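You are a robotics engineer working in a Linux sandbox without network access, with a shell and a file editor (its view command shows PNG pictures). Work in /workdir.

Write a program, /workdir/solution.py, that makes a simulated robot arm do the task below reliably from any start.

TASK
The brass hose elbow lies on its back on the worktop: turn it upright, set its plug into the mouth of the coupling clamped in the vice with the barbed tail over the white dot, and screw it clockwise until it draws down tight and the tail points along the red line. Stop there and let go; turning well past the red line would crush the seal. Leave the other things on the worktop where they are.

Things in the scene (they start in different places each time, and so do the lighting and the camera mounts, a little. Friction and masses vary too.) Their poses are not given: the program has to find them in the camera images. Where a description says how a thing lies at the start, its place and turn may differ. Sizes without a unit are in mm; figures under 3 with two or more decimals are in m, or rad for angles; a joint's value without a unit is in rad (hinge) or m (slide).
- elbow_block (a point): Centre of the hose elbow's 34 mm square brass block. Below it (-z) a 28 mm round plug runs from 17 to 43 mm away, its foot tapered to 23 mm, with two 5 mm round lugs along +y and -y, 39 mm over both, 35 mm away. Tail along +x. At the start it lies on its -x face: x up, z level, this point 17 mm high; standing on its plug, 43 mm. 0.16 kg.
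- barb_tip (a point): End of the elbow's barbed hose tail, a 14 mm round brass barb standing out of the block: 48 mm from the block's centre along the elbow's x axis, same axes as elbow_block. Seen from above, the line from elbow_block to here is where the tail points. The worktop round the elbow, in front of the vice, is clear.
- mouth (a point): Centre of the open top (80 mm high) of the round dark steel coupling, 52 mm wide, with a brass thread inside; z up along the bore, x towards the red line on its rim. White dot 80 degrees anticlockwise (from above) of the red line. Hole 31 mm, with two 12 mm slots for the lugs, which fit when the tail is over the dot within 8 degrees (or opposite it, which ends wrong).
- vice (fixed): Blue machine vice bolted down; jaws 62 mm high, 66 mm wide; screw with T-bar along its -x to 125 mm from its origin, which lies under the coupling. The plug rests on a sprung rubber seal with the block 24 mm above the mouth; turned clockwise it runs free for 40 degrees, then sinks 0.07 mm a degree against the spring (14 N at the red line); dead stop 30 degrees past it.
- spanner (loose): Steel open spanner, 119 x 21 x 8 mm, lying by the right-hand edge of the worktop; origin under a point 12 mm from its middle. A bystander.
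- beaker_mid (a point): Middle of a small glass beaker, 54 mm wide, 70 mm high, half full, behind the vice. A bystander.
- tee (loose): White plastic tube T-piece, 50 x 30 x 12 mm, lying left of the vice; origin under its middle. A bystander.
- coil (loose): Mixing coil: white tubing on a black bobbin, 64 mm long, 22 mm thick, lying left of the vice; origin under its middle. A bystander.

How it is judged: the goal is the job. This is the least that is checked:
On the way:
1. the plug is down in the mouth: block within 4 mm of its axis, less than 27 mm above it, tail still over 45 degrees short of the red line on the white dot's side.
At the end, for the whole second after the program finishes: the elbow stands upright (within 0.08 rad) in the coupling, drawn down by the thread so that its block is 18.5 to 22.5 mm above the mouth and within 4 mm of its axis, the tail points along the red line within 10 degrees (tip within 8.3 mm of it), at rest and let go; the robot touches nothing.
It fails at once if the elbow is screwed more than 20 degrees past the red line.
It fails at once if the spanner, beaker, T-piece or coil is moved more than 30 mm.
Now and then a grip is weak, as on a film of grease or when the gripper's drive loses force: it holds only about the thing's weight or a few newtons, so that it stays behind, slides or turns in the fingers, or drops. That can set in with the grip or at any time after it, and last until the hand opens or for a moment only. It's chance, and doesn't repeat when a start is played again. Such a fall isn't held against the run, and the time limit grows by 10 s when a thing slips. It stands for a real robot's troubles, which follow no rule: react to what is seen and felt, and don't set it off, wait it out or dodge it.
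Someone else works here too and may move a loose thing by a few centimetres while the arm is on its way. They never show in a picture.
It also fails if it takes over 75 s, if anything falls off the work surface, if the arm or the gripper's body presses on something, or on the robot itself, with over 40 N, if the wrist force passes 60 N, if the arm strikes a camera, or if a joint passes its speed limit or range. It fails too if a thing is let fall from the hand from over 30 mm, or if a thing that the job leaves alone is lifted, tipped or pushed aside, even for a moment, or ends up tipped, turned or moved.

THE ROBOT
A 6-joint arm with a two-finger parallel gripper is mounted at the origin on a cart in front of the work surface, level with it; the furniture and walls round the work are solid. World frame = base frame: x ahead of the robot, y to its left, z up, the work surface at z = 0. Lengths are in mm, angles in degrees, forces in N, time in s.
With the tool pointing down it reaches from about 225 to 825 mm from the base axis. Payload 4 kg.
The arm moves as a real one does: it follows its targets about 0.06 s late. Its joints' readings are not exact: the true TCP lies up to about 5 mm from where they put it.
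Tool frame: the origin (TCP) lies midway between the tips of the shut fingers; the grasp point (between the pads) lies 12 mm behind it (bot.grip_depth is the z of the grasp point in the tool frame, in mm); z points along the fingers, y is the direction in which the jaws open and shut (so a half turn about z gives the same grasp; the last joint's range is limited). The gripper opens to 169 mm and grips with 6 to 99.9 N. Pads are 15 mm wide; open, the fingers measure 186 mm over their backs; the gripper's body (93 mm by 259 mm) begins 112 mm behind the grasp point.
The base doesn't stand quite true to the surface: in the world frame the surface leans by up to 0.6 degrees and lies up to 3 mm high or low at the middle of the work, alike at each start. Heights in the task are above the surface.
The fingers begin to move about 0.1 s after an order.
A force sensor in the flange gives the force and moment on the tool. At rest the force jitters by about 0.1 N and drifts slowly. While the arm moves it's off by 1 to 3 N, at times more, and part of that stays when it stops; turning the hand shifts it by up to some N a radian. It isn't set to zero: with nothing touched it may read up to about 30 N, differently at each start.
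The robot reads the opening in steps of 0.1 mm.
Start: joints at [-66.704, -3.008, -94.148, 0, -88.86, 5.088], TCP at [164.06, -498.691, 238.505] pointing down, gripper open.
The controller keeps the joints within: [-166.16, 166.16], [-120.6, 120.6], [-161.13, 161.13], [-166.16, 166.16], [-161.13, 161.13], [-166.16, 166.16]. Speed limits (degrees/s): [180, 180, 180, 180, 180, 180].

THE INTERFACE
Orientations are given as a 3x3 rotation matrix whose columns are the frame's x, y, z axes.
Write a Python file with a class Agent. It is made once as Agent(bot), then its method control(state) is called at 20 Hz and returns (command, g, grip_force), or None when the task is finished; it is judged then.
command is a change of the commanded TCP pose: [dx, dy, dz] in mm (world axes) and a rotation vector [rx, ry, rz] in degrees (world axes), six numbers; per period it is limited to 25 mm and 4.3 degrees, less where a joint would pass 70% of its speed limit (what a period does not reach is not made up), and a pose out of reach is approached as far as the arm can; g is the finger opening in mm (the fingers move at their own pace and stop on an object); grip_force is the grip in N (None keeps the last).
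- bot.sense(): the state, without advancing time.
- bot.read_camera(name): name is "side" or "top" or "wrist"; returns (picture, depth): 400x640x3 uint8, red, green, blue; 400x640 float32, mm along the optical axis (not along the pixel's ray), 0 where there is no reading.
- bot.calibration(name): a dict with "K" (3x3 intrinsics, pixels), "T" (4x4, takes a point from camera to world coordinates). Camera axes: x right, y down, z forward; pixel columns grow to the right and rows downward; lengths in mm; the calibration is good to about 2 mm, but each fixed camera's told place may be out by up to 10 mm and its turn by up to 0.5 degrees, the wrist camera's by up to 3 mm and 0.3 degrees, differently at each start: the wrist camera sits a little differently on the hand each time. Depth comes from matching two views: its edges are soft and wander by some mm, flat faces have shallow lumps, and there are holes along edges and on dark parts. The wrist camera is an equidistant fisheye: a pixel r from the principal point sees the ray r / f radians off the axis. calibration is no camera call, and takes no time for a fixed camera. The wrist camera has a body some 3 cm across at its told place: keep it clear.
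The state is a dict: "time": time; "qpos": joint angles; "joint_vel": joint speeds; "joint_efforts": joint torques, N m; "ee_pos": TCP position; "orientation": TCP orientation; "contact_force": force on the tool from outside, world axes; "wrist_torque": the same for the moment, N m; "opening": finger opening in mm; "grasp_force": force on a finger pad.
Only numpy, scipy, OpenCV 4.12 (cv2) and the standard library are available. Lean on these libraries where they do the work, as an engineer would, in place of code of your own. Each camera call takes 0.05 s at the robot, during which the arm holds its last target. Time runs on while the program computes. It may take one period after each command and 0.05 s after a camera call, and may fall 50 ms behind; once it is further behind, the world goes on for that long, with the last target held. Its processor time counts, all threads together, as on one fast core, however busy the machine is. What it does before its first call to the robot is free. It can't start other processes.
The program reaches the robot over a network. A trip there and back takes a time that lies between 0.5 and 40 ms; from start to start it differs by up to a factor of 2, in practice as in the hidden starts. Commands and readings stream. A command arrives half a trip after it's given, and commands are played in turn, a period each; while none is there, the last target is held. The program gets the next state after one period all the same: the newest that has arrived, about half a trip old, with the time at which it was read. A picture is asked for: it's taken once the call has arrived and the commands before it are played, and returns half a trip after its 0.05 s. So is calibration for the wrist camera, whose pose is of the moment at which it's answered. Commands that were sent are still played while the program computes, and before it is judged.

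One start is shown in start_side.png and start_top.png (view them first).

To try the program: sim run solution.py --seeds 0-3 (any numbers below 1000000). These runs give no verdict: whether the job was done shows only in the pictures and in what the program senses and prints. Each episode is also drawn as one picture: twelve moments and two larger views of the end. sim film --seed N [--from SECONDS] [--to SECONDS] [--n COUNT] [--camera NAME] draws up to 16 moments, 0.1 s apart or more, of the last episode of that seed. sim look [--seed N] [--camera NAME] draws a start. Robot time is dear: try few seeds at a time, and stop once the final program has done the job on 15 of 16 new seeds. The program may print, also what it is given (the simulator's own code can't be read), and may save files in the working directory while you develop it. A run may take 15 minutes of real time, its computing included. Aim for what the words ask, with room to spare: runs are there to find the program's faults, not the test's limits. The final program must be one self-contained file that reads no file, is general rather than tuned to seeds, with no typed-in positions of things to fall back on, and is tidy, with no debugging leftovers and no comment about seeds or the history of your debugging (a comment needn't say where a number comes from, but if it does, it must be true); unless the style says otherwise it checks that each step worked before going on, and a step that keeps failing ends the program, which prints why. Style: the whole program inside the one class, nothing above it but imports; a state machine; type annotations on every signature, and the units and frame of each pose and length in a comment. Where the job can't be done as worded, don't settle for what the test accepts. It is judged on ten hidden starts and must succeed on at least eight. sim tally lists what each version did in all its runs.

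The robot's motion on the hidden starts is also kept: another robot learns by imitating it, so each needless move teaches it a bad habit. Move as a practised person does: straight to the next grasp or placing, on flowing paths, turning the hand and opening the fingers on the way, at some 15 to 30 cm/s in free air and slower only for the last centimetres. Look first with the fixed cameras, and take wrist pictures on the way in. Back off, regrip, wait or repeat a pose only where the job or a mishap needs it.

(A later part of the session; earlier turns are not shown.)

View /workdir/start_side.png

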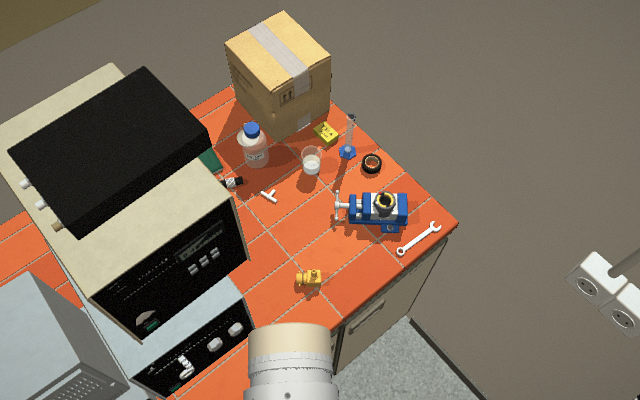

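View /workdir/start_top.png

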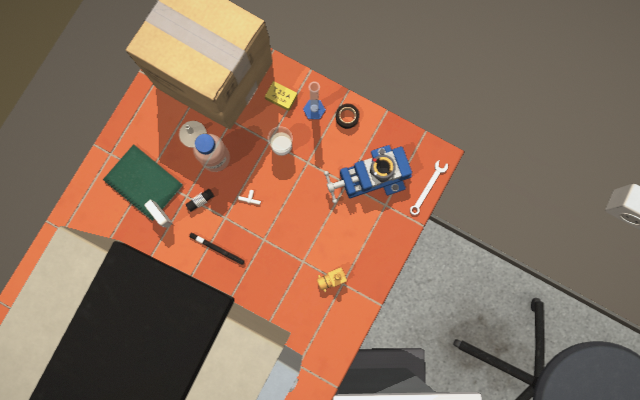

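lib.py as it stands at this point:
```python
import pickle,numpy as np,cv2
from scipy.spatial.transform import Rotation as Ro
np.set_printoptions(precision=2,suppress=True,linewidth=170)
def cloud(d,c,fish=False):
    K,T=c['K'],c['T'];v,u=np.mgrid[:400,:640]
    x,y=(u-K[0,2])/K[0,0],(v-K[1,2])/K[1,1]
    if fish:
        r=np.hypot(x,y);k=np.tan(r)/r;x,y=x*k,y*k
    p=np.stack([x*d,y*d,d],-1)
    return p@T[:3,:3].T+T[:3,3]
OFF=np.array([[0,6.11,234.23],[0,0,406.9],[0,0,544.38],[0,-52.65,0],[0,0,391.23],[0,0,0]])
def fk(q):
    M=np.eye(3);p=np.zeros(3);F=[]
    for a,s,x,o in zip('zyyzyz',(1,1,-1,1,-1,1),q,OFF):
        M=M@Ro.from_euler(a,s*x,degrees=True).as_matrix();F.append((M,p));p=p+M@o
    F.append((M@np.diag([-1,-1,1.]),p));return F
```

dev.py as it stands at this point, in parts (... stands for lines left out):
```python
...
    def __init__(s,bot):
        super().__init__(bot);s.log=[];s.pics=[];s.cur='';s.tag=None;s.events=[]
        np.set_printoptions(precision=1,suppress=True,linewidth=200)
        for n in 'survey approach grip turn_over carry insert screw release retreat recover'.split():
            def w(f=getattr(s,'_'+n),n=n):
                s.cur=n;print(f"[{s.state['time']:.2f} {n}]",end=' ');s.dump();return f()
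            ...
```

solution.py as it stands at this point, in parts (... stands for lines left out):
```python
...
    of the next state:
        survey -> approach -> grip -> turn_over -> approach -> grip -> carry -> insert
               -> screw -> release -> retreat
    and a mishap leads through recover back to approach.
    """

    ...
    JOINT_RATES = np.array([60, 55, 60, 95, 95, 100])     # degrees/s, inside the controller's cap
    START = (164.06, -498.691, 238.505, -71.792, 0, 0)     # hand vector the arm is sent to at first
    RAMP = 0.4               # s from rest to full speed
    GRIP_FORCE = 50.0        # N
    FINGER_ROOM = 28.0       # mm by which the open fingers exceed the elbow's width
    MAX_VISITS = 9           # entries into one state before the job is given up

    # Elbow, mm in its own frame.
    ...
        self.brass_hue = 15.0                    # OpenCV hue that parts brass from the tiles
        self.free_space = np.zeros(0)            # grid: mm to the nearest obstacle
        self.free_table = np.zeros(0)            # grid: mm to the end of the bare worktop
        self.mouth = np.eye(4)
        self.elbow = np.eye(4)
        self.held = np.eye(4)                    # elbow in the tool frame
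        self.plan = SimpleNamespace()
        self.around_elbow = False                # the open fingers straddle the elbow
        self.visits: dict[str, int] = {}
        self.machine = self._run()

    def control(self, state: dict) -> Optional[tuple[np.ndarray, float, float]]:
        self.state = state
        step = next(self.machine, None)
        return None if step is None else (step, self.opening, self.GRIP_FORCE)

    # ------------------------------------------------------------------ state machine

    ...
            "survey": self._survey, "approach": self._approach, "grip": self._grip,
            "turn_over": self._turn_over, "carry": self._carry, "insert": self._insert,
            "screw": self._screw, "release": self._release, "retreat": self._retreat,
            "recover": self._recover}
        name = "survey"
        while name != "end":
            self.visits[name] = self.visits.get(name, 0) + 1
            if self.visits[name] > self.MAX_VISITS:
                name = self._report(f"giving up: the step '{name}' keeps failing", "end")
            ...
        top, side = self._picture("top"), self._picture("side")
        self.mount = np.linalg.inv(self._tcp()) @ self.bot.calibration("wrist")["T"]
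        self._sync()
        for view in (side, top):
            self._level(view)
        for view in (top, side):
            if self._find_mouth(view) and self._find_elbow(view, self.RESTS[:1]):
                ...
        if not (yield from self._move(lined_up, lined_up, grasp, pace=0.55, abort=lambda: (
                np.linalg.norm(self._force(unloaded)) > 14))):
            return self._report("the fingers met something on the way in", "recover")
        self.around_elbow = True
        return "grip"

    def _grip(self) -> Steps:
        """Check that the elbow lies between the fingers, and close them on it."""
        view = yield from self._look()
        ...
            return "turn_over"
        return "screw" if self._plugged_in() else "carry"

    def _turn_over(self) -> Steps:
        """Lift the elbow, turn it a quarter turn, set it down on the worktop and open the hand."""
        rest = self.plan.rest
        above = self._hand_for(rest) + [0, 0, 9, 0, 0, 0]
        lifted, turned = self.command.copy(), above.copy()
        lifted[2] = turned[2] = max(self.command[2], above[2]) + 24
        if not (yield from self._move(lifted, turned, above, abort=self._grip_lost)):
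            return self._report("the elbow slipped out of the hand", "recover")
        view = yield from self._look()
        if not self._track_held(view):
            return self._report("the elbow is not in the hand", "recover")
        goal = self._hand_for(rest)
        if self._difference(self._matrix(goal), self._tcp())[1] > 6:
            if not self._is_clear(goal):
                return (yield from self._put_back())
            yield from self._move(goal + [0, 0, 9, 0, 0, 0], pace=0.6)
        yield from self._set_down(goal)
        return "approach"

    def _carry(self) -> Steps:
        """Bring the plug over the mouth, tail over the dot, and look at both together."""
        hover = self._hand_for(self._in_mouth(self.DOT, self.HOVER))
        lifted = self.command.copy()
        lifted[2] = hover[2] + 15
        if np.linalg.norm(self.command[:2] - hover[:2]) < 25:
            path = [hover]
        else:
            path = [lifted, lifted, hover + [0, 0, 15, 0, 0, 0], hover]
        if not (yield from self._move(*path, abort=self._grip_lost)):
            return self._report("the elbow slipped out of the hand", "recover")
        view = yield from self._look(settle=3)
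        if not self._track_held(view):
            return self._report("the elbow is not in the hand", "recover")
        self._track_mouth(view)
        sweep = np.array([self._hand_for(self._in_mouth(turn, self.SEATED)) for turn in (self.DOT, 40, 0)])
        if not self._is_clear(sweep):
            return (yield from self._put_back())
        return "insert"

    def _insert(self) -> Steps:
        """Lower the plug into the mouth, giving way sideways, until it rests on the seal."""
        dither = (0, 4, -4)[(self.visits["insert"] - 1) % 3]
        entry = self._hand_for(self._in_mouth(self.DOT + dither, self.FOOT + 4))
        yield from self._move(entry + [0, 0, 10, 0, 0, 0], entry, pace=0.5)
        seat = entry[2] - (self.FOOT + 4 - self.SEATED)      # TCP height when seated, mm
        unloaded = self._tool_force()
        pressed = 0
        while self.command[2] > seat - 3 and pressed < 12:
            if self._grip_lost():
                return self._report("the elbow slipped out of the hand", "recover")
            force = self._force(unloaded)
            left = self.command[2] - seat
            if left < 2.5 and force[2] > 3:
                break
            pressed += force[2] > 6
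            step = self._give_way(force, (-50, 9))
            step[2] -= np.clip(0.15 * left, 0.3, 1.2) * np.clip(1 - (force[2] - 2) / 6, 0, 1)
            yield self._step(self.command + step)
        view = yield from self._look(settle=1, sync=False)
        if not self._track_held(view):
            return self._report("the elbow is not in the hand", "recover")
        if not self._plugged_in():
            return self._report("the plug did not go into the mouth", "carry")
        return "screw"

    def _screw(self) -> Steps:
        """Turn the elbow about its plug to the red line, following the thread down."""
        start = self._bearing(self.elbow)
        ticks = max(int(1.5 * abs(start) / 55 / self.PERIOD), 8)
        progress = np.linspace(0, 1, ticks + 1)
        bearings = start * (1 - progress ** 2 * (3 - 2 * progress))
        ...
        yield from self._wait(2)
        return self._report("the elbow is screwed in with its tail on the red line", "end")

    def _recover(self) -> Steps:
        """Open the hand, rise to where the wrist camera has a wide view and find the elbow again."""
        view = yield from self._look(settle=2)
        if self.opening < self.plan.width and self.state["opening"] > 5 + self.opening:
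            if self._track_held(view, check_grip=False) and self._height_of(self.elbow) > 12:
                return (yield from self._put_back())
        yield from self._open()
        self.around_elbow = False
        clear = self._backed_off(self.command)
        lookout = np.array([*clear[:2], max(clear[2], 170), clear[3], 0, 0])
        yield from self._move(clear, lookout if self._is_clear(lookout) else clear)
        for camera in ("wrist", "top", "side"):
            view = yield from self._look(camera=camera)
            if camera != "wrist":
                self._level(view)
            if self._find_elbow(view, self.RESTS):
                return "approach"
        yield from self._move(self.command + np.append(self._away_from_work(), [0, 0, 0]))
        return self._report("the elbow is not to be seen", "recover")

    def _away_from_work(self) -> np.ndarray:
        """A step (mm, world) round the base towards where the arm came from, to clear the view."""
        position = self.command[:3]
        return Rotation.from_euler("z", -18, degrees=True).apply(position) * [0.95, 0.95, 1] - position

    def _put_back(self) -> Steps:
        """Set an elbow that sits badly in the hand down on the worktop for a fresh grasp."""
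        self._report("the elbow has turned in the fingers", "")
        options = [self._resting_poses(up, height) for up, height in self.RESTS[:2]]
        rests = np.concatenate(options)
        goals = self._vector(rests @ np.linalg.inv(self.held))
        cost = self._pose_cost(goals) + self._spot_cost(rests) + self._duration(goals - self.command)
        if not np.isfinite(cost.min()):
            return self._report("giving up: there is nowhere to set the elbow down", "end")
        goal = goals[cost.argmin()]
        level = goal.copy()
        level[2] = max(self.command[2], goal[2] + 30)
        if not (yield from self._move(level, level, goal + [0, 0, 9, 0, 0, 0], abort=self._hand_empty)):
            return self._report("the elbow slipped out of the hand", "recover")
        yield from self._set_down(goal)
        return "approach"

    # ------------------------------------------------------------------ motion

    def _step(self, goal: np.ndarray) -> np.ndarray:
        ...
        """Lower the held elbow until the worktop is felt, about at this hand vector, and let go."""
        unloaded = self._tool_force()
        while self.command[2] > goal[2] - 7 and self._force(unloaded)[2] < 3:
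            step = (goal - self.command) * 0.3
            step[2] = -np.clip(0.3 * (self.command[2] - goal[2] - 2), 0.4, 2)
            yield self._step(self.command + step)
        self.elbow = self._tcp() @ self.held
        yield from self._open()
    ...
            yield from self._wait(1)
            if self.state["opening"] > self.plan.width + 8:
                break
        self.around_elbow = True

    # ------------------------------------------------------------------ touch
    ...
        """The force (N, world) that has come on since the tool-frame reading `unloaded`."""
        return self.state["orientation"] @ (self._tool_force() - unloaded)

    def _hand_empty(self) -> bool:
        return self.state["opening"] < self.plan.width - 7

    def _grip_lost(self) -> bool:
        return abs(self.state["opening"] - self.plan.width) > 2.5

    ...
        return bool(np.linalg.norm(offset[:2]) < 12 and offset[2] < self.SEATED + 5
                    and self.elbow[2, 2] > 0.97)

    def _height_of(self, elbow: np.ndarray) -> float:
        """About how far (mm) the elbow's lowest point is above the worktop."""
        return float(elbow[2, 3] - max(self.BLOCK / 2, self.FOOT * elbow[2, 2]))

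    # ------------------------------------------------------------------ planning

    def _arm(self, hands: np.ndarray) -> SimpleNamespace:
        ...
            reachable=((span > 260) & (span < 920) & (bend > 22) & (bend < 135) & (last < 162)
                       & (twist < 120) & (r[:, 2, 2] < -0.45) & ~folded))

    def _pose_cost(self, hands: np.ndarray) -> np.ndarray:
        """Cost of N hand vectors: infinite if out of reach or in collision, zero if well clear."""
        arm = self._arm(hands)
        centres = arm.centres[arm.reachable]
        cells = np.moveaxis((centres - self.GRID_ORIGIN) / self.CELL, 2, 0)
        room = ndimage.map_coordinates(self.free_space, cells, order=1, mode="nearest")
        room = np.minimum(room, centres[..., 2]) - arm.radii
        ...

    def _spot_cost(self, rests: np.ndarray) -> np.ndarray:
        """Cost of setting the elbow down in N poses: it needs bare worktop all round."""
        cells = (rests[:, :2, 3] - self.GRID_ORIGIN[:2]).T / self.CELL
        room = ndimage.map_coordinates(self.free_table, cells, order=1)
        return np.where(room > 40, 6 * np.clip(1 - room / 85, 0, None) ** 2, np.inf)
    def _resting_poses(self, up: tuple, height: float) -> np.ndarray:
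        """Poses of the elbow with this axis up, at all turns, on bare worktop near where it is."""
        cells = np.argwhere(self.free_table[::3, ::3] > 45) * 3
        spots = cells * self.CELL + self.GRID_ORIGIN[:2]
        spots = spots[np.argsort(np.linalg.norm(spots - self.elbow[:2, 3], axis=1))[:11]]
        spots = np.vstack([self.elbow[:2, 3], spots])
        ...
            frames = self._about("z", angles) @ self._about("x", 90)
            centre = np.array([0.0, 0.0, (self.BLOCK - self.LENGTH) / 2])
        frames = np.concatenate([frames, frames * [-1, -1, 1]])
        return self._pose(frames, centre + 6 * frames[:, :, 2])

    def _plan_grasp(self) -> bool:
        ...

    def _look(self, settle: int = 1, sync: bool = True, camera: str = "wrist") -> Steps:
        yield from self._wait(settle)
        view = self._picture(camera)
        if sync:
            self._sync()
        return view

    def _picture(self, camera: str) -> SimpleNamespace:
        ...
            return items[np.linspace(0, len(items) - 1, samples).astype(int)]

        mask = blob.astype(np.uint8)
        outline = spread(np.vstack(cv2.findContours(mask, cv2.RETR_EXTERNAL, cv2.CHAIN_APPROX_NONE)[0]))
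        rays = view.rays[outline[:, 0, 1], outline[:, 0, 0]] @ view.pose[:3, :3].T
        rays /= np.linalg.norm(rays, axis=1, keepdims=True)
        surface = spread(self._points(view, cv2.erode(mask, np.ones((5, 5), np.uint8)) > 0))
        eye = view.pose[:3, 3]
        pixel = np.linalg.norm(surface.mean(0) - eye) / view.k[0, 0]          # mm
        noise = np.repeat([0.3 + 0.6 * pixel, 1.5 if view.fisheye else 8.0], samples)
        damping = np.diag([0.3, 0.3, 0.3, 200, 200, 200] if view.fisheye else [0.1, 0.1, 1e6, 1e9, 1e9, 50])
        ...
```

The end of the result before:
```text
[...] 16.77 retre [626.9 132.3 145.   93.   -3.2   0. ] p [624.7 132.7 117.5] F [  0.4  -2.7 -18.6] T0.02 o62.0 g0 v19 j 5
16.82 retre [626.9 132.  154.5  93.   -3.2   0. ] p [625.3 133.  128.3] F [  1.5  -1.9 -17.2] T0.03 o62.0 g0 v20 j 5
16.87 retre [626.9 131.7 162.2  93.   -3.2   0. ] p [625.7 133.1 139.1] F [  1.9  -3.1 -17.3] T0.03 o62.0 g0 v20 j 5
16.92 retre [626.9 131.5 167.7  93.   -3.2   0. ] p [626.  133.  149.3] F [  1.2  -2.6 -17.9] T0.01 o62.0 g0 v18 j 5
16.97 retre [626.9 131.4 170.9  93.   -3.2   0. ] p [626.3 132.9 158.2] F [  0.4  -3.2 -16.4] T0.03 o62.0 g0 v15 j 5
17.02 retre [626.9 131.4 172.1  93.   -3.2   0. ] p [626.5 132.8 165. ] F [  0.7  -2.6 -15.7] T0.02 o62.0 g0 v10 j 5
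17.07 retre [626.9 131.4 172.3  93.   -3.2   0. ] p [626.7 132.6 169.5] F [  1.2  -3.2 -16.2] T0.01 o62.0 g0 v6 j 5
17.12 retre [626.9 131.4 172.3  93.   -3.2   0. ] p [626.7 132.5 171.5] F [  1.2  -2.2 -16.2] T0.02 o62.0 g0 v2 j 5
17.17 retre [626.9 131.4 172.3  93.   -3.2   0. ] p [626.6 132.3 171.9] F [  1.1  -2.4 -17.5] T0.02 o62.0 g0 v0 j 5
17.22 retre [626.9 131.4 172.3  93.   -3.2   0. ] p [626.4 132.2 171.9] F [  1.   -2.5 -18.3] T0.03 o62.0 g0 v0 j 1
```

```bash
cd /workdir; cat > ov.py <<'E'
from lib import *
import sys,glob
from solution import Agent
from types import SimpleNamespace as NS
A=Agent(None)
g=np.mgrid[-20:50:1.,-22:22:1.,-45:20:1.].reshape(3,-1).T;S=g[abs(A._elbow_distance(g)+.25)<.5]
rows=[]
for tag in sys.argv[1:]:
  P=[pickle.load(open(f,'rb')) for f in sorted(glob.glob(f'data/{tag}_*.pic'))];T=[]
  for i,p in enumerate(P):
    if p['cam']!='wrist':continue
    n=P[min(i+1,len(P)-1)];v=NS(pose=p['pose'],k=p['k'],fisheye=True)
    tcp=A._pose(p['st']['orientation'],p['st']['ee_pos'])
    c=A._project(v,p['st']['ee_pos']+p['st']['orientation'][:,2]*20).astype(int)
    im=cv2.resize(p['image'][...,::-1],None,fx=2,fy=2,interpolation=cv2.INTER_CUBIC)
    A.brass_hue=p['hue'];m=A._brass(cv2.cvtColor(p['image'],cv2.COLOR_RGB2HSV)).astype('u1')
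    cv2.drawContours(im,cv2.findContours(cv2.resize(m,None,fx=2,fy=2,interpolation=0),1,1)[0],-1,(0,255,0))
    a=np.radians(np.arange(0,360,10));M=n['mouth']
    for q in A._project(v,M[:3,3]+np.r_[21*np.c_[np.cos(a),np.sin(a),0*a],[[23.5,0,0],[4.1,23.1,0]]]@M[:3,:3].T): cv2.circle(im,tuple((q*2+.5).astype(int)),1,(255,0,255),-1)
    t=im[2*c[1]-260:2*c[1]+100,2*c[0]-130:2*c[0]+130].copy();cv2.putText(t,'%s %.1f'%(p['cur'],p['st']['time']),(2,14),0,.5,(255,255,255));T.append(t)
  for k in range(0,len(T),7): rows.append(np.hstack((T[k:k+7]+[T[0]*0]*7)[:7]))
cv2.imwrite('a.png',np.vstack(rows))
E
python3 ov.py r3881_2192
```

View /workdir/a.png

View /workdir/pics/film_8_0.png

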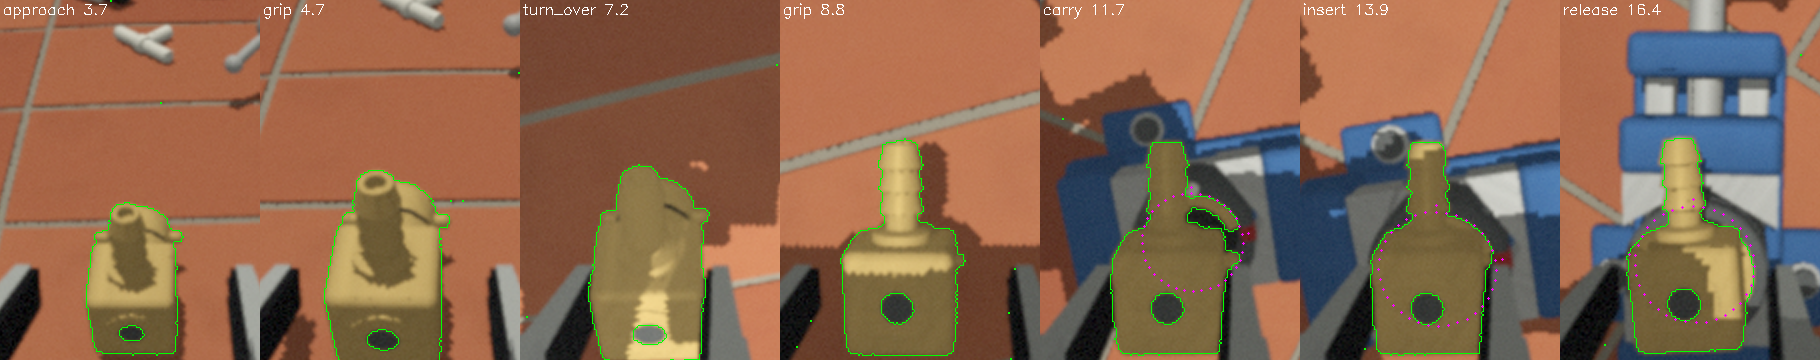

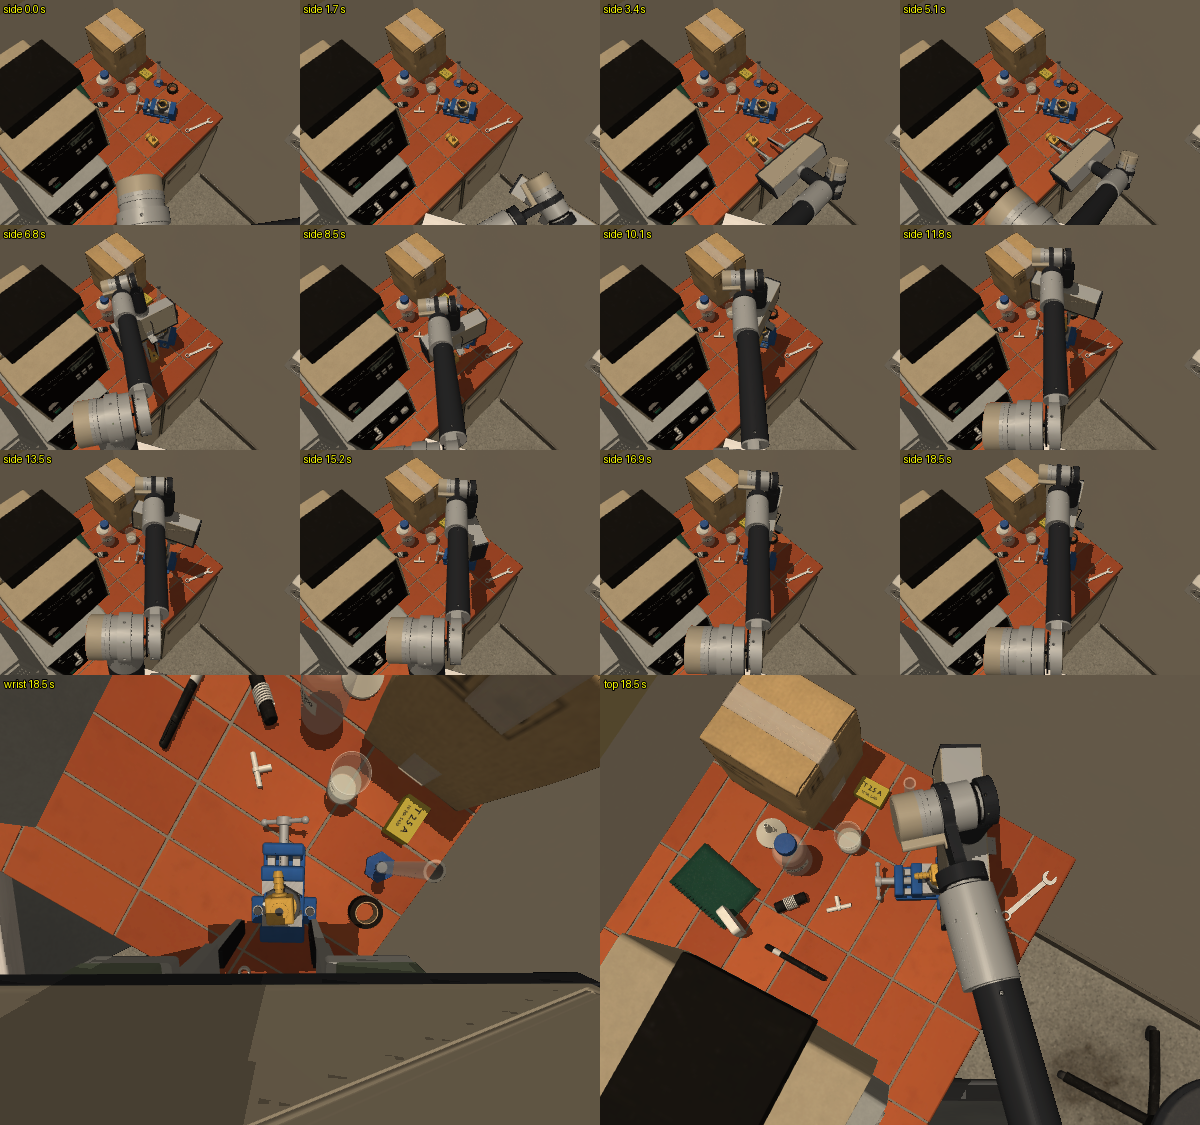

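```bash
cd /workdir; python3 - <<'E'
s=open('solution.py').read()
def R(a,b):
    global s
    assert s.count(a)==1,(s.count(a),a)
    s=s.replace(a,b)
def S(a,b,new):
    global s
    i=s.index(a);j=s.index(b,i);s=s[:i]+new+s[j:]
R("GRIP_FORCE = 50.0","GRIP_FORCE = 40.0")
R('''        self.mouth = np.eye(4)
''','''        self.mapped_mouth = np.zeros(3)          # where the mouth lies in those grids, mm
        self.usual_force = np.zeros(3)           # slow mean of the force reading, N, tool frame
        self.mouth = np.eye(4)
''')
R('''        step = next(self.machine, None)
''','''        step = next(self.machine, None)
        self.usual_force += 0.15 * (self._tool_force() - self.usual_force)
''')
S("        for view in (side, top):\n            self._level","    def _grip(",'''        sightings = []
        for view in (side, top):
            self._level(view)
            if self._find_mouth(view):
                sightings.append((view, self.mouth[:3, 3].copy()))
        # The two cameras are made to agree on the mouth.
        for view, position in sightings:
            self.mouth[:3, 3] = self.mapped_mouth = sightings[-1][1]
            view.pose[:3, 3] += self.mapped_mouth - position
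        if sightings and any(self._find_elbow(view, self.RESTS[:1]) for view in (top, side)):
            self._map_obstacles(top, side)
            return "approach"
        yield from self._wait(4)
        return self._report("the coupling or the elbow is not to be seen", "survey")

    def _approach(self) -> Steps:
        """Plan the next grasp and bring the open hand round the elbow, looking at it on the way."""
        if not self._plan_grasp():
            return self._report("giving up: no grasp is clear of the obstacles", "end")
        self.opening = self.plan.width + self.FINGER_ROOM
        grasp = self._vector(self.elbow @ self.plan.grasp)
        if self._straddles(grasp):
            yield from self._move(grasp)
            return "grip"
        standoff = self._backed_off(grasp)
        via = []
        if self._difference(self._tcp(), self._matrix(standoff))[1] > 30 and self.command[2] < 220:
            # Big turns of the hand are made well above the work.
            via = [self._backed_off(self.command), self.command.copy(), standoff.copy()]
            via[1][2] = via[2][2] = max(self.command[2], standoff[2]) + 90
        elif np.linalg.norm(self.command[:3] - self.elbow[:3, 3]) < 55:
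            via = [self._backed_off(self.command)] * 2
        yield from self._move(*via, standoff)
        view = yield from self._look()
        if not self._track_elbow(view) and not self._find_elbow(view, self.RESTS):
            return self._report("the elbow is not where it was seen", "recover")
        self._track_mouth(view)
        shift, turned = self._difference(self._matrix(grasp), self.elbow @ self.plan.grasp)
        if (shift > 25 or turned > 10) and not self._plan_grasp():
            return self._report("giving up: no grasp is clear of the obstacles", "end")
        shift, turned = self._difference(self._matrix(grasp), self.elbow @ self.plan.grasp)
        if shift > 70 or turned > 30:
            return self._report("the elbow has been moved", "approach")
        self.opening = self.plan.width + self.FINGER_ROOM
        grasp = self._vector(self.elbow @ self.plan.grasp)
        lined_up = grasp + 0.75 * (self._backed_off(grasp) - grasp)
        if not (yield from self._move(lined_up, lined_up, grasp, pace=0.55, abort=self._bumped)):
            return self._report("the fingers met something on the way in", "recover")
        return "grip"

''')
S("    def _turn_over(","    def _screw(",'''    def _turn_over(self) -> Steps:
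        """Lift the elbow, turn it a quarter turn, set it down on the worktop and open the hand."""
        goal = self._hand_for(self.plan.rest)
        lifted, turned = self.command.copy(), goal.copy()
        lifted[2] = turned[2] = max(self.command[2], goal[2]) + 32
        path = [lifted, turned]
        for _ in range(3):
            yield from self._move(*path, goal + self.POISED, abort=self._mishap)
            view = yield from self._look()
            if not self._track_held(view):
                return self._report("the elbow has slipped", "recover")
            goal, path = self._hand_for(self.plan.rest), []
            if not self._is_clear(goal):
                break
            shift, angle = self._difference(self._matrix(goal), self._tcp())
            if shift < 30 and angle < 7:
                yield from self._set_down(goal)
                return "approach"
        return self._report("the elbow has turned in the fingers", "put_back")

    def _carry(self) -> Steps:
        """Bring the plug over the mouth, tail over the dot, and look at both together."""
        for _ in range(3):
            hover = self._hand_for(self._in_mouth(self.DOT, self.HOVER))
            lifted = np.array([*self.command[:2], hover[2] + 15, *self.command[3:]])
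            near = np.linalg.norm(self.command[:2] - hover[:2]) < 25
            path = [] if near else [lifted, lifted, hover + [0, 0, 15, 0, 0, 0]]
            yield from self._move(*path, hover, abort=self._mishap)
            view = yield from self._look(settle=2)
            if not self._track_held(view):
                return self._report("the elbow has slipped", "recover")
            self._track_mouth(view)
            sweep = [self._hand_for(self._in_mouth(turn, self.SEATED)) for turn in (self.DOT, 40, 0)]
            if not self._is_clear(np.array(sweep)):
                break
            shift, angle = self._difference(self.elbow, self._in_mouth(self.DOT, self.HOVER))
            if shift < 12 and angle < 8:
                return "insert"
        return self._report("the elbow has turned in the fingers", "put_back")

    def _insert(self) -> Steps:
        """Lower the plug into the mouth, giving way sideways, until it rests on the seal."""
        dither = (0, 4, -4)[(self.visits["insert"] - 1) % 3]
        seat = self._hand_for(self._in_mouth(self.DOT + dither, self.SEATED))
        to_align = (seat - self.command) * [1, 1, 0, 1, 1, 1]
        unloaded = self._tool_force()
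        speed, blocked = 0.0, 0                              # mm a period; periods
        while blocked < 14:
            if self._grip_lost():
                return self._report("the elbow has slipped", "recover")
            force, left = self._force(unloaded), self.command[2] - seat[2]
            if left < -2.5 or (left < 2.5 and force[2] > 2.5):
                break
            blocked += force[2] > 5
            # Brisk until the foot is near the rim, steady in the bore, creeping onto the seal.
            to_rim = left - (self.FOOT - self.SEATED)
            speed = min(speed + 0.4, np.clip(0.25 * left, 0.4, 1.2) + np.clip(0.2 * (to_rim - 3), 0, 1.5))
            step = self._give_way(force, (-50, 9)) + min(0.35, speed / 5) * to_align
            to_align *= 1 - min(0.35, speed / 5)
            step[2] -= speed * np.clip(1 - (force[2] - 2.5) / 5, 0, 1)
            yield self._step(self.command + step)
        view = yield from self._look(settle=1, sync=False)
        if not self._track_held(view):
            return self._report("the elbow has slipped", "recover")
        if not self._plugged_in():
            return self._report("the plug did not go into the mouth", "carry")
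        return "screw"

''')
R("(-6, 8)))","(-6, 6)))")
S("    def _recover(","    # ------------------------------------------------------------------ motion",'''    def _recover(self) -> Steps:
        """Find the elbow again: in the hand, from here, from above, or with the fixed cameras."""
        view = yield from self._look(settle=4)
        if self._holding():
            self.elbow = self._tcp() @ self.held
            self._track_held(view, check_grip=False)
            if self._drop_height() > 12:
                return "put_back"
        yield from self._open()
        view = yield from self._look(settle=3)
        if self._track_elbow(view) or self._find_elbow(view, self.RESTS):
            return "approach"
        clear = self._backed_off(self.command)
        lookout = np.array([*clear[:2], np.clip(clear[2], 190, 230), clear[3], 0, 0])
        aside = np.array([*self._about("z", -35)[:2, :2] @ lookout[:2] * 0.8, lookout[2], clear[3] - 35, 0, 0])
        for path, cameras in (([clear, clear, lookout], ("wrist", "top", "side")), ([aside], ("top", "side"))):
            if self._is_clear(path[-1]):
                yield from self._move(*path)
            for camera in cameras:
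                view = yield from self._look(camera=camera)
                if self._find_elbow(view, self.RESTS):
                    return "approach"
        return self._report("giving up: the elbow is nowhere to be seen", "end")

    def _put_back(self) -> Steps:
        """Set an elbow that sits badly in the hand down on the worktop for a fresh grasp."""
        rests = np.concatenate([self._resting_poses(up, height) for up, height in self.RESTS])
        goals = self._hand_for(rests)
        cost = self._pose_cost(goals) + self._spot_cost(rests) + self._duration(goals - self.command)
        cost += 3 * (rests[:, 2, 2] < 0.9) + 3 * (rests[:, 2, 0] + rests[:, 2, 2] < 0.9)
        if not np.isfinite(cost.min()):
            return self._report("giving up: there is nowhere to set the elbow down", "end")
        goal = goals[cost.argmin()]
        lifted, above = self.command.copy(), goal.copy()
        lifted[2] = above[2] = max(self.command[2] + 15, goal[2] + 40)
        yield from self._move(lifted, above, above, above, goal + self.POISED, pace=0.7,
                              abort=lambda: self._bumped() or not self._holding())
        if not self._holding() or np.linalg.norm(self.command[:3] - goal[:3]) > 35:
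            return self._report("the elbow could not be put back", "recover")
        yield from self._set_down(goal)
        return "approach"

''')
R('''            "recover": self._recover}''','''            "recover": self._recover, "put_back": self._put_back}''')
R("leads through recover back","leads through recover or put_back back")
R("    MAX_VISITS","    POISED = np.array([0, 0, 13, 0, 0, 0])                 # hand vector's offset before setting down\n    MAX_VISITS")
R("        self.around_elbow = False                # the open fingers straddle the elbow\n","")
R("        self.around_elbow = True\n","")
R('''            step = (goal - self.command) * 0.3
            step[2] = -np.clip(0.3 * (self.command[2] - goal[2] - 2), 0.4, 2)
''','''            step = np.clip(0.3 * (goal - self.command), -1.5, 1.5)
            step[2] = -np.clip(0.3 * (self.command[2] - goal[2] - 1), 0.45, 2)
''')
S("    def _hand_empty","    def _grip_lost",'''    def _bumped(self) -> bool:
        return bool(np.linalg.norm(self._force(self.usual_force)) > 15)

    def _holding(self) -> bool:
        return self.opening < self.plan.width and self.state["opening"] > self.opening + 3 \\
            and self.state["grasp_force"] > 0.2

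    def _mishap(self) -> bool:
        return self._grip_lost() or self._bumped()

''')
S("    def _height_of","    # ------------------------------------------------------------------ planning",'''    def _drop_height(self) -> float:
        """About how far (mm) the elbow would fall if let go: onto the coupling or the worktop."""
        offset = self.elbow[:3, 3] - self.mouth[:3, 3]
        floor = 0 if np.linalg.norm(offset[:2]) < 12 else -self.MOUTH_HEIGHT
        return float(offset[2] - floor - max(self.BLOCK / 2, self.FOOT * self.elbow[2, 2]))

    def _straddles(self, grasp: np.ndarray) -> bool:
        """Whether the open fingers are already either side of the faces that this grasp takes."""
        relative = np.linalg.inv(self._matrix(grasp)) @ self._tcp()
        return bool(relative[1, 1] > 0.95 and abs(relative[1, 3]) < 8 and relative[2, 2] > 0.3
                    and np.linalg.norm(relative[:3, 3]) < 25)

''')
R("centre + 6 * frames","centre + 8 * frames")
R("cells = np.moveaxis((centres - self.GRID_ORIGIN) / self.CELL, 2, 0)","cells = np.moveaxis((centres - self._grid_origin()) / self.CELL, 2, 0)")
R("cells = (rests[:, :2, 3] - self.GRID_ORIGIN[:2]).T","cells = (rests[:, :2, 3] - self._grid_origin()[:2]).T")
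R("spots = cells * self.CELL + self.GRID_ORIGIN[:2]","spots = cells * self.CELL + self._grid_origin()[:2]")
R('''    def _pose_cost(''','''    def _grid_origin(self) -> np.ndarray:
        """The grids' origin (world, mm), following the wrist camera's better fix on the mouth."""
        return self.GRID_ORIGIN + self.mouth[:3, 3] - self.mapped_mouth

    def _pose_cost(''')
R('''        view = self._picture(camera)
''','''        view = self._picture(camera)
        if not view.fisheye:
            self._level(view)
''')
R('''        outline = spread(np.vstack(cv2.findContours(mask, cv2.RETR_EXTERNAL, cv2.CHAIN_APPROX_NONE)[0]))
        rays = view.rays[outline[:, 0, 1], outline[:, 0, 0]] @ view.pose[:3, :3].T
        rays /= np.linalg.norm(rays, axis=1, keepdims=True)
        surface = spread(self._points(view, cv2.erode(mask, np.ones((5, 5), np.uint8)) > 0))
        eye = view.pose[:3, 3]
''','''        outline = np.vstack(cv2.findContours(mask, cv2.RETR_EXTERNAL, cv2.CHAIN_APPROX_NONE)[0])
        rays = view.rays[outline[:, 0, 1], outline[:, 0, 0]] @ view.pose[:3, :3].T
        rays /= np.linalg.norm(rays, axis=1, keepdims=True)
        surface = self._points(view, cv2.erode(mask, np.ones((5, 5), np.uint8)) > 0)
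        eye, mouth = view.pose[:3, 3], self.mouth[:3, 3]
        # The coupling's brass ring runs into the elbow's outline, so that part is left out.
        off_ring = np.linalg.norm(np.cross(rays, mouth - eye), axis=1) > self.RING_RADIUS + 3
        above_ring = (np.linalg.norm(surface - mouth, axis=1) > 28) | (surface[:, 2] > mouth[2] + 5)
        if min(off_ring.sum(), above_ring.sum()) < 20:
            return poses, np.zeros(len(poses))
        rays, surface = spread(rays[off_ring]), spread(surface[above_ring])
''')
open('solution.py','w').write(s)
d=open('dev.py').read().replace("retreat recover'","retreat recover put_back'")
open('dev.py','w').write(d)
E
python3 dev.py; sim run dbg.py --seeds 1-6
```

```text
seed 1: ran (17.89 s, 0.32 s of it while the program computed)
  peaks (forces smoothed over 0.04 s; joint_speed as a share of its limit): {'wrist_N': 12.98, 'joint_speed': 0.53}
  printed:
    [0.00 survey] tag r3830_2100
    
      mouth True [573.5 143.1  80. ] 88.1 
      mouth True [566.3 161.3  80. ] 88.0 
      fit 0.80 [810.8 288.8  17. ] up [57.3 -0.  -0. ] hand [-544.6 -858.5  223.6] y [ -0.2 -40.7 -40.3] pitch -90.4 brg -105.3 dm [244.5 127.5 -63. ] 
      fit 0.98 [483.1  76.   17. ] up [57.3 -0.   0. ] hand [-444.9 -480.6  222. ] y [-0.2 54.5 17.6] pitch 89.7 brg 71.4 dm [-83.2 -85.3 -63. ] [0.13 approach] 
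      plan 0.05s [483.1  82.1  13.9  90.3 -50.    0. ] [0.] [495.   59.2  36.9 165.   40.   -0. ] [0.] 
      fit 0.97 [487.6  66.3  19.7] up [57.3  0.9  0.5] hand [-27.8   6.1  47. ] y [  0.8 -57.3   0.3] pitch -39.7 brg -57.3 dm [-78.7 -95.  -60.3] 
      mouth True [570.2 151.9  82.3] 87.9 [4.31 grip] 
      fit 0.97 [487.4  65.6  19.2] up [57.3  1.7  0.2] hand [-2.9 -0.3 -7.5] y [  1.7 -57.3   0.2] pitch -39.8 brg -79.3 dm [-82.8 -86.3 -63.1] 
      mouth True [570.1 150.8  82. ] 87.8 [4.78 turn_over] 
      fit 0.94 [490.2  59.4  54.6] up [ 0.1 -1.  57.3] hand [-1.9 -1.3 -6.6] y [  1.1 -57.3  -0.6] pitch -39.9 brg 76.0 dm [-79.9 -91.4 -27.4] [7.99 approach] 
      plan 0.00s [490.5  60.6  34.6 165.    0.1   0. ] [0.] [568.1 151.3  98.  167.8  -0.   -0. ] [0. 0. 0.] [9.09 grip] 
      fit 0.93 [491.2  65.2  43.9] up [-1.4  1.1 57.3] hand [  0.5   6.4 -10.8] y [ -1.1 -57.3   1. ] pitch 1.4 brg 78.2 dm [-78.9 -85.7 -38.1] 
      mouth False [570.1 150.8  82. ] 87.8 [9.87 carry] 
      fit 0.90 [570.2 149.3 151. ] up [-1.7  1.5 57.3] hand [-2.8 -1.4 -8. ] y [  1.2 -57.3   1.6] pitch 1.7 brg 78.8 dm [ 0.1 -1.6 69. ] 
      mouth True [569.2 148.1  79.4] 87.8 [11.23 insert] 
      fit 0.91 [568.9 147.7 102.9] up [ 0.1  1.5 57.3] hand [-2.6 -1.7 -8. ] y [  2.  -57.2   1.5] pitch 1.6 brg 77.9 dm [-0.3 -0.4 23.6] [13.25 screw] [15.50 release] 
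      fit 0.93 [568.  149.9 101.2] up [-1.5 -0.9 57.3] hand [ -1.9  -0.4 -10.2] y [ -2.9 -57.2  -1.2] pitch 3.1 brg 3.0 dm [-1.1  1.9 21.8] [15.78 retreat] 16.6 s: the elbow is screwed in with its tail on the red line
seed 2: ran (17.33 s, 0.33 s of it while the program computed)
  peaks (forces smoothed over 0.04 s; joint_speed as a share of its limit): {'wrist_N': 13.11, 'joint_speed': 0.55}; upsets: ['elbow was moved 19 mm at 2.9 s']
  printed:
    [0.00 survey] tag r3728_2008
    
      mouth True [628.9 110.1  80. ] 33.2 
      mouth True [622. 100.  80.] 33.3 
      fit 0.80 [824.8 278.2  17. ] up [57.3 -0.   0. ] hand [-530.2 -868.4  223.6] y [ -0.2 -39.4 -41.6] pitch -90.4 brg -64.3 dm [202.8 178.3 -63. ] 
      fit 0.99 [481.8 123.1  17. ] up [57.3 -0.   0. ] hand [-490.  -494.1  222.2] y [-0.2 43.5 37.2] pitch 89.6 brg 95.7 dm [-140.2   23.1  -63. ] [0.14 approach] 
      plan 0.06s [484.5 129.5  15.   67.7 -60.   -0. ] [0.] [491.   58.3  36.1  60.   30.   -0. ] [0.] 
      fit 0.98 [491.7 114.6  17.4] up [57.3 -0.1 -0.6] hand [-27.9  14.5  48.3] y [ -0.1 -57.3  -1.6] pitch -30.8 brg -159.3 dm [-130.3   14.6  -62.6] 
      mouth True [616.7 100.   80.4] 34.0 [4.58 grip] 
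      fit 0.98 [491.  113.8  17. ] up [57.3  0.9 -0.7] hand [-3.  -0.3 -8.1] y [  0.9 -57.3   0.4] pitch -30.7 brg -95.0 dm [-125.7   13.8  -63.4] 
      mouth True [616.4  99.3  79.7] 34.5 [5.07 turn_over] 
      fit 0.95 [492.2  60.4  53.6] up [ 0.6 -0.4 57.3] hand [-1.5  1.3 -6.9] y [  1.  -57.3   0.1] pitch -30.5 brg 24.2 dm [-124.2  -39.   -26. ] [7.79 approach] 
      plan 0.01s [493.5  61.5  36.3  60.   -0.   -0.1] [0.] [615.6 101.1  95.7 114.5  -0.   -0. ] [0. 0. 0.] [8.64 grip] 
      fit 0.96 [492.9  61.6  41.5] up [-1.2  0.1 57.3] hand [-0.1 -0.1 -5.4] y [  0.3 -57.3   0.1] pitch 1.1 brg 25.2 dm [-123.5  -37.8  -38.2] 
      mouth True [611.6  95.4  77.7] 31.8 [9.12 carry] 
      fit 0.93 [611.8  95.5 146.3] up [-2.3 -0.1 57.3] hand [-0.4  1.3 -5.7] y [  0.4 -57.3  -0.1] pitch 2.3 brg 79.9 dm [ 0.2  0.1 68.6] 
      mouth True [612.2  97.4  77.8] 31.8 [10.75 insert] 
      fit 0.94 [611.9  97.3 101.7] up [-0.   1.4 57.3] hand [-0.2  0.9 -5.7] y [  0.  -57.3   1.5] pitch 2.4 brg 79.8 dm [-0.3 -0.1 23.9] [12.68 screw] [14.93 release] 
      fit 0.94 [610.3  97.   99.8] up [-1.7 -0.  57.3] hand [-0.9  0.9 -7.4] y [ -1.  -57.3  -0.2] pitch 4.1 brg 1.5 dm [-1.9 -0.4 21.9] [15.21 retreat] 16.0 s: the elbow is screwed in with its tail on the red line
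seed 3: ran (17.63 s, 0.46 s of it while the program computed)
  peaks (forces smoothed over 0.04 s; joint_speed as a share of its limit): {'wrist_N': 11.78, 'joint_speed': 0.43}; upsets: ['elbow was moved 25 mm at 2.3 s']
  printed:
    [0.00 survey] tag r3875_2006
    
      mouth True [633.  117.4  80. ] 54.7 
      mouth True [627.5 112.7  80. ] 54.9 
      fit 0.79 [819.3 268.8  17. ] up [57.3 -0.  -0. ] hand [-522.9 -860.2  223.5] y [ -0.2 -40.6 -40.4] pitch -90.4 brg -70.9 dm [191.9 156.  -63. ] 
      fit 0.99 [516.2  13.2  17. ] up [57.3 -0.   0. ] hand [-374.9 -492.4  221.8] y [-0.2 49.2 29.4] pitch 89.7 brg 98.2 dm [-111.3  -99.5  -63. ] [0.13 approach] 
      plan 0.05s [517.5  19.2  13.9  77.3 -50.   -0. ] [0.] [526.4  21.3  36.9  60.   40.   -0. ] [0.] 
      fit 0.28 [520.1  28.3  27. ] up [ 44.5 -35.8  -4.4] hand [-5.8  2.3 61.7] y [-35.6 -42.5 -14.4] pitch -44.7 brg 103.6 dm [-107.4  -84.4  -53. ] 
      fit 0.54 [887.5 307.3  53.2] up [ 53.3 -17.8  11.4] hand [240.9 301.2 313.3] y [13.7 52.6 18.2] pitch 127.7 brg -117.0 dm [260.1 194.5 -26.8] 
      fit 0.97 [501.7  46.1  22.2] up [57.3  1.  -0.5] hand [ -0.9 -19.4  75.1] y [  1.  -57.3   0.7] pitch -40.6 brg -91.5 dm [-125.8  -66.6  -57.8] 
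      mouth True [625.7 124.1  84.1] 56.5 
      plan 0.05s [503.1  52.9  20.2  78.3 -60.    0. ] [0.] [526.3  33.3  40.2  90.   30.   -0. ] [0.1] [4.55 grip] 
      fit 0.97 [502.1  45.1  21.4] up [57.3  0.7 -0.8] hand [-3.3  0.7 -7.9] y [  0.7 -57.3   0.1] pitch -30.8 brg -117.5 dm [-123.7  -78.9  -62.7] 
      mouth True [626.5 123.4  83.5] 56.5 [5.02 turn_over] 
      fit 0.93 [524.8  36.5  57.5] up [ 0.9  0.2 57.3] hand [-2.   0.7 -6.3] y [  1.2 -57.3   0.3] pitch -30.7 brg 32.2 dm [-101.7  -86.9  -26. ] [7.98 approach] 
      plan 0.00s [526.4  37.3  37.   90.    0.   -0. ] [0.] [625.  124.8  99.5 136.5  -0.   -0. ] [0. 0. 0.] [8.83 grip] 
      fit 0.96 [527.2  37.5  45. ] up [-1.6  1.2 57.3] hand [ 0.9  2.3 -9.4] y [ -0.5 -57.3   0.9] pitch 1.5 brg 33.9 dm [-99.3 -85.9 -38.5] 
      mouth True [623.8 122.4  80.4] 54.0 [9.51 carry] 
      fit 0.89 [624.1 124.1 149.3] up [-2.   1.6 57.2] hand [-2.   0.9 -7.7] y [  0.2 -57.3   1.7] pitch 2.1 brg 80.0 dm [ 0.2  1.7 68.9] 
      mouth True [621.7 121.4  80.9] 54.0 [11.03 insert] 
      fit 0.92 [621.5 122.2 104.4] up [-0.4  0.7 57.3] hand [-2.   0.8 -7.7] y [  0.4 -57.3   0.7] pitch 2.6 brg 79.7 dm [-0.3  0.8 23.5] [12.99 screw] [15.24 release] 
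      fit 0.92 [623.9 120.4 102.4] up [-1.8  2.1 57.2] hand [ 1.7  2.  -9.9] y [ -2.  -57.2   1.9] pitch 3.8 brg 1.6 dm [ 2.2 -1.  21.5] [15.52 retreat] 16.3 s: the elbow is screwed in with its tail on the red line
seed 4: ran (9.24 s, 0.27 s of it while the program computed)
  peaks (forces smoothed over 0.04 s; joint_speed as a share of its limit): {'wrist_N': 3.96, 'joint_speed': 0.59}
  printed:
    [0.00 survey] tag r3860_2075
    
      mouth True [639.5  67.6  80. ] 42.8 
      mouth True [635.4  69.9  80. ] 42.7 
      fit 0.82 [811.3 276.9  17. ] up [57.3 -0.  -0. ] hand [-533.1 -855.1  223.6] y [ -0.2 -40.5 -40.6] pitch -90.4 brg -63.9 dm [175.9 207.  -63. ] 
      fit 0.99 [513.2  93.7  17. ] up [57.3 -0.   0. ] hand [-452.2 -514.7  222.2] y [-0.2 50.8 26.5] pitch 89.7 brg 114.6 dm [-122.2   23.8  -63. ] [0.12 approach] 
      plan 0.05s [514.3 100.5  15.   80.7 -60.    0. ] [0.1] [512.2  91.9  36.1  60.   30.   -0. ] [0.] 
      fit 0.95 [522.   95.8  20.8] up [57.3  0.1 -0.1] hand [-21.5  10.3  52.9] y [  0.1 -57.3  -0.3] pitch -30.3 brg -101.6 dm [-113.4   25.9  -59.2] 
      mouth True [644.4  72.6  83.7] 44.8 [4.44 grip] 
      fit 0.96 [521.6  95.6  19.7] up [57.3  1.7 -1. ] hand [-3.2 -0.2 -7.3] y [  1.7 -57.3   0.9] pitch -31.0 brg -83.2 dm [-122.8   23.   -64. ] 
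      mouth True [644.4  72.1  82.7] 44.7 [4.91 turn_over] 
      fit 0.93 [512.7  94.2  54.4] up [ 0.5 -0.5 57.3] hand [-2.2  0.7 -6.3] y [  2.  -57.3   0.5] pitch -30.3 brg 13.0 dm [-131.6   22.1  -28.3] [7.92 approach] 7.9 s: giving up: no grasp is clear of the obstacles
seed 5: ran (17.8 s, 0.29 s of it while the program computed)
  peaks (forces smoothed over 0.04 s; joint_speed as a share of its limit): {'wrist_N': 9.63, 'joint_speed': 0.55}
  printed:
    [0.00 survey] tag r3617_2072
    
      mouth True [611.  104.1  80. ] 37.2 
      mouth True [607.7  99.6  80. ] 36.5 
      fit 0.81 [808.9 252.1  17. ] up [57.3  0.  -0. ] hand [-510.3 -845.2  223.4] y [-0.2 38.2 42.7] pitch 89.6 brg -75.0 dm [201.2 152.5 -63. ] 
      fit 0.98 [412.7  95.1  17. ] up [57.3 -0.   0. ] hand [-485.1 -419.7  222. ] y [-0.2 40.2 40.8] pitch 89.6 brg 97.1 dm [-195.    -4.5  -63. ] [0.12 approach] 
      plan 0.04s [415.8 101.3  15.   62.8 -60.    0. ] [0.] [454.6  94.6  36.1  45.   30.   -0. ] [0.] 
      fit 0.95 [416.   99.1  23.3] up [57.3  1.3  0.1] hand [-18.1   3.2  53.3] y [  1.3 -57.3  -0.4] pitch -30.0 brg -57.4 dm [-191.7   -0.5  -56.7] 
      mouth True [610.9 104.5  85.1] 38.3 [4.33 grip] 
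      fit 0.95 [415.5  98.8  21.9] up [57.3  1.4 -1. ] hand [-3.4 -0.2 -7. ] y [  1.4 -57.3   0.7] pitch -31.0 brg -100.7 dm [-195.4   -5.6  -63.1] 
      mouth True [610.7 104.   83.9] 37.8 [4.79 turn_over] 
      fit 0.92 [455.8  95.   54. ] up [ 0.5 -0.1 57.3] hand [-2.6  1.4 -5.6] y [  1.8 -57.3   0.6] pitch -30.5 brg 5.0 dm [-154.9   -8.9  -29.9] [7.97 approach] 
      plan 0.01s [457.7  97.4  34.9  45.   -0.   -0. ] [0.] [609.8 105.7  99.9 117.8  -0.   -0. ] [0. 0. 0.] [8.87 grip] 
      fit 0.93 [457.   97.7  42.7] up [-2.   2.3 57.2] hand [-0.3 -0.6 -7.6] y [  0.5 -57.3   2.3] pitch 1.9 brg 6.8 dm [-153.8   -6.2  -41.2] 
      mouth True [606.2 101.5  78.1] 37.8 [9.33 carry] 
      fit 0.90 [606.2 102.7 146.3] up [-2.4  1.8 57.2] hand [ 0.1  1.7 -8. ] y [  0.5 -57.3   1.7] pitch 2.4 brg 79.9 dm [ 0.   1.1 68.3] 
      mouth True [603.8 104.9  80. ] 37.8 [11.20 insert] 
      fit 0.87 [603.5 105.6 103.4] up [ 0.1  1.4 57.3] hand [ 0.9  1.8 -8.1] y [  0.1 -57.3   1.4] pitch 2.3 brg 79.9 dm [-0.3  0.7 23.4] [13.17 screw] [15.42 release] 
      fit 0.87 [608.8 102.6 101.2] up [-2.2 -0.8 57.3] hand [ 1.1  2.2 -9.3] y [ -1.4 -57.3  -0.9] pitch 4.6 brg 1.3 dm [ 5.  -2.2 21.2] [15.68 retreat] 16.5 s: the elbow is screwed in with its tail on the red line
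seed 6: ran (18.02 s, 0.26 s of it while the program computed)
  peaks (forces smoothed over 0.04 s; joint_speed as a share of its limit): {'wrist_N': 12.05, 'joint_speed': 0.58}
  printed:
    [0.00 survey] tag r3677_1896
    
      mouth True [607.1 142.5  80. ] 64.6 
      fit 0.81 [818.3 273.8  17. ] up [57.3 -0.  -0. ] hand [-528.  -860.9  223.5] y [ -0.2 -42.1 -38.9] pitch -90.4 brg -75.4 dm [211.3 131.3 -63. ] 
      fit 0.98 [466.8  58.3  17. ] up [57.3 -0.   0. ] hand [-433.2 -459.6  221.9] y [-0.2 57.1  5.2] pitch 89.8 brg 121.5 dm [-140.3  -84.2  -63. ] [0.12 approach] 
      plan 0.04s [465.5  63.8  13.3 103.  -45.    0. ] [0.1] [464.2  55.7  37.3  45.   45.   -0. ] [0.] 
      fit 0.97 [465.7  63.6  23.2] up [57.3  2.   0.6] hand [-14.2   1.3  57.7] y [  2.  -57.2  -1.8] pitch -44.5 brg -37.4 dm [-141.4  -78.9  -56.8] 
      mouth True [599.4 138.3  85.2] 66.1 [4.39 grip] 
      fit 0.97 [465.6  63.5  21.9] up [57.3  1.5  0.1] hand [-2.9 -0.2 -6.1] y [  1.5 -57.3   0. ] pitch -44.9 brg -49.9 dm [-133.9  -74.8  -63.3] 
      mouth True [599.7 137.9  84.3] 66.0 [4.86 turn_over] 
      fit 0.94 [466.8  58.2  53.8] up [ 0.1  0.9 57.3] hand [-1.6  1.6 -5.4] y [  0.8 -57.3   1. ] pitch -45.0 brg -22.0 dm [-132.9  -79.7  -30.5] [7.58 approach] 
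      plan 0.01s [469.4  59.5  40.   44.9  -0.1  -0.1] [0.] [598.1 139.  100.3 146.   -0.   -0. ] [0. 0. 0.] [8.68 grip] 
      fit 0.95 [466.7  58.2  46.6] up [-2.2  1.4 57.2] hand [-2.4 -0.4 -6.9] y [  0.9 -57.3   1.4] pitch 2.2 brg -21.8 dm [-133.   -79.7  -37.7] 
      mouth True [597.4 136.8  81.6] 66.0 [9.14 carry] 
      fit 0.91 [597.3 137.9 150.1] up [-2.7  1.1 57.2] hand [-2.6  1.8 -7. ] y [  0.8 -57.3   1.1] pitch 2.8 brg 80.0 dm [-0.1  1.1 68.4] 
      mouth True [595.8 139.3  82.9] 66.0 [11.36 insert] 
      fit 0.89 [595.2 139.5 106.1] up [-0.1  1.  57.3] hand [-1.9  1.7 -7. ] y [  0.2 -57.3   1. ] pitch 2.9 brg 79.8 dm [-0.5  0.2 23.2] [13.38 screw] [15.62 release] 
      fit 0.90 [596.5 138.6 104.1] up [-3.1  1.4 57.2] hand [ 1.3  6.  -9.6] y [ -2.4 -57.2   1.2] pitch 5.8 brg 2.3 dm [ 0.8 -0.7 21.2] [15.90 retreat] 16.7 s: the elbow is screwed in with its tail on the red line
seed 1 drawn, picture: /workdir/pics/film_14_1.png
seed 2 drawn, picture: /workdir/pics/film_14_2.png
seed 3 drawn, picture: /workdir/pics/film_14_3.png
seed 4 drawn, picture: /workdir/pics/film_14_4.png
seed 5 drawn, picture: /workdir/pics/film_14_5.png
seed 6 drawn, picture: /workdir/pics/film_14_6.png
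6 run
```

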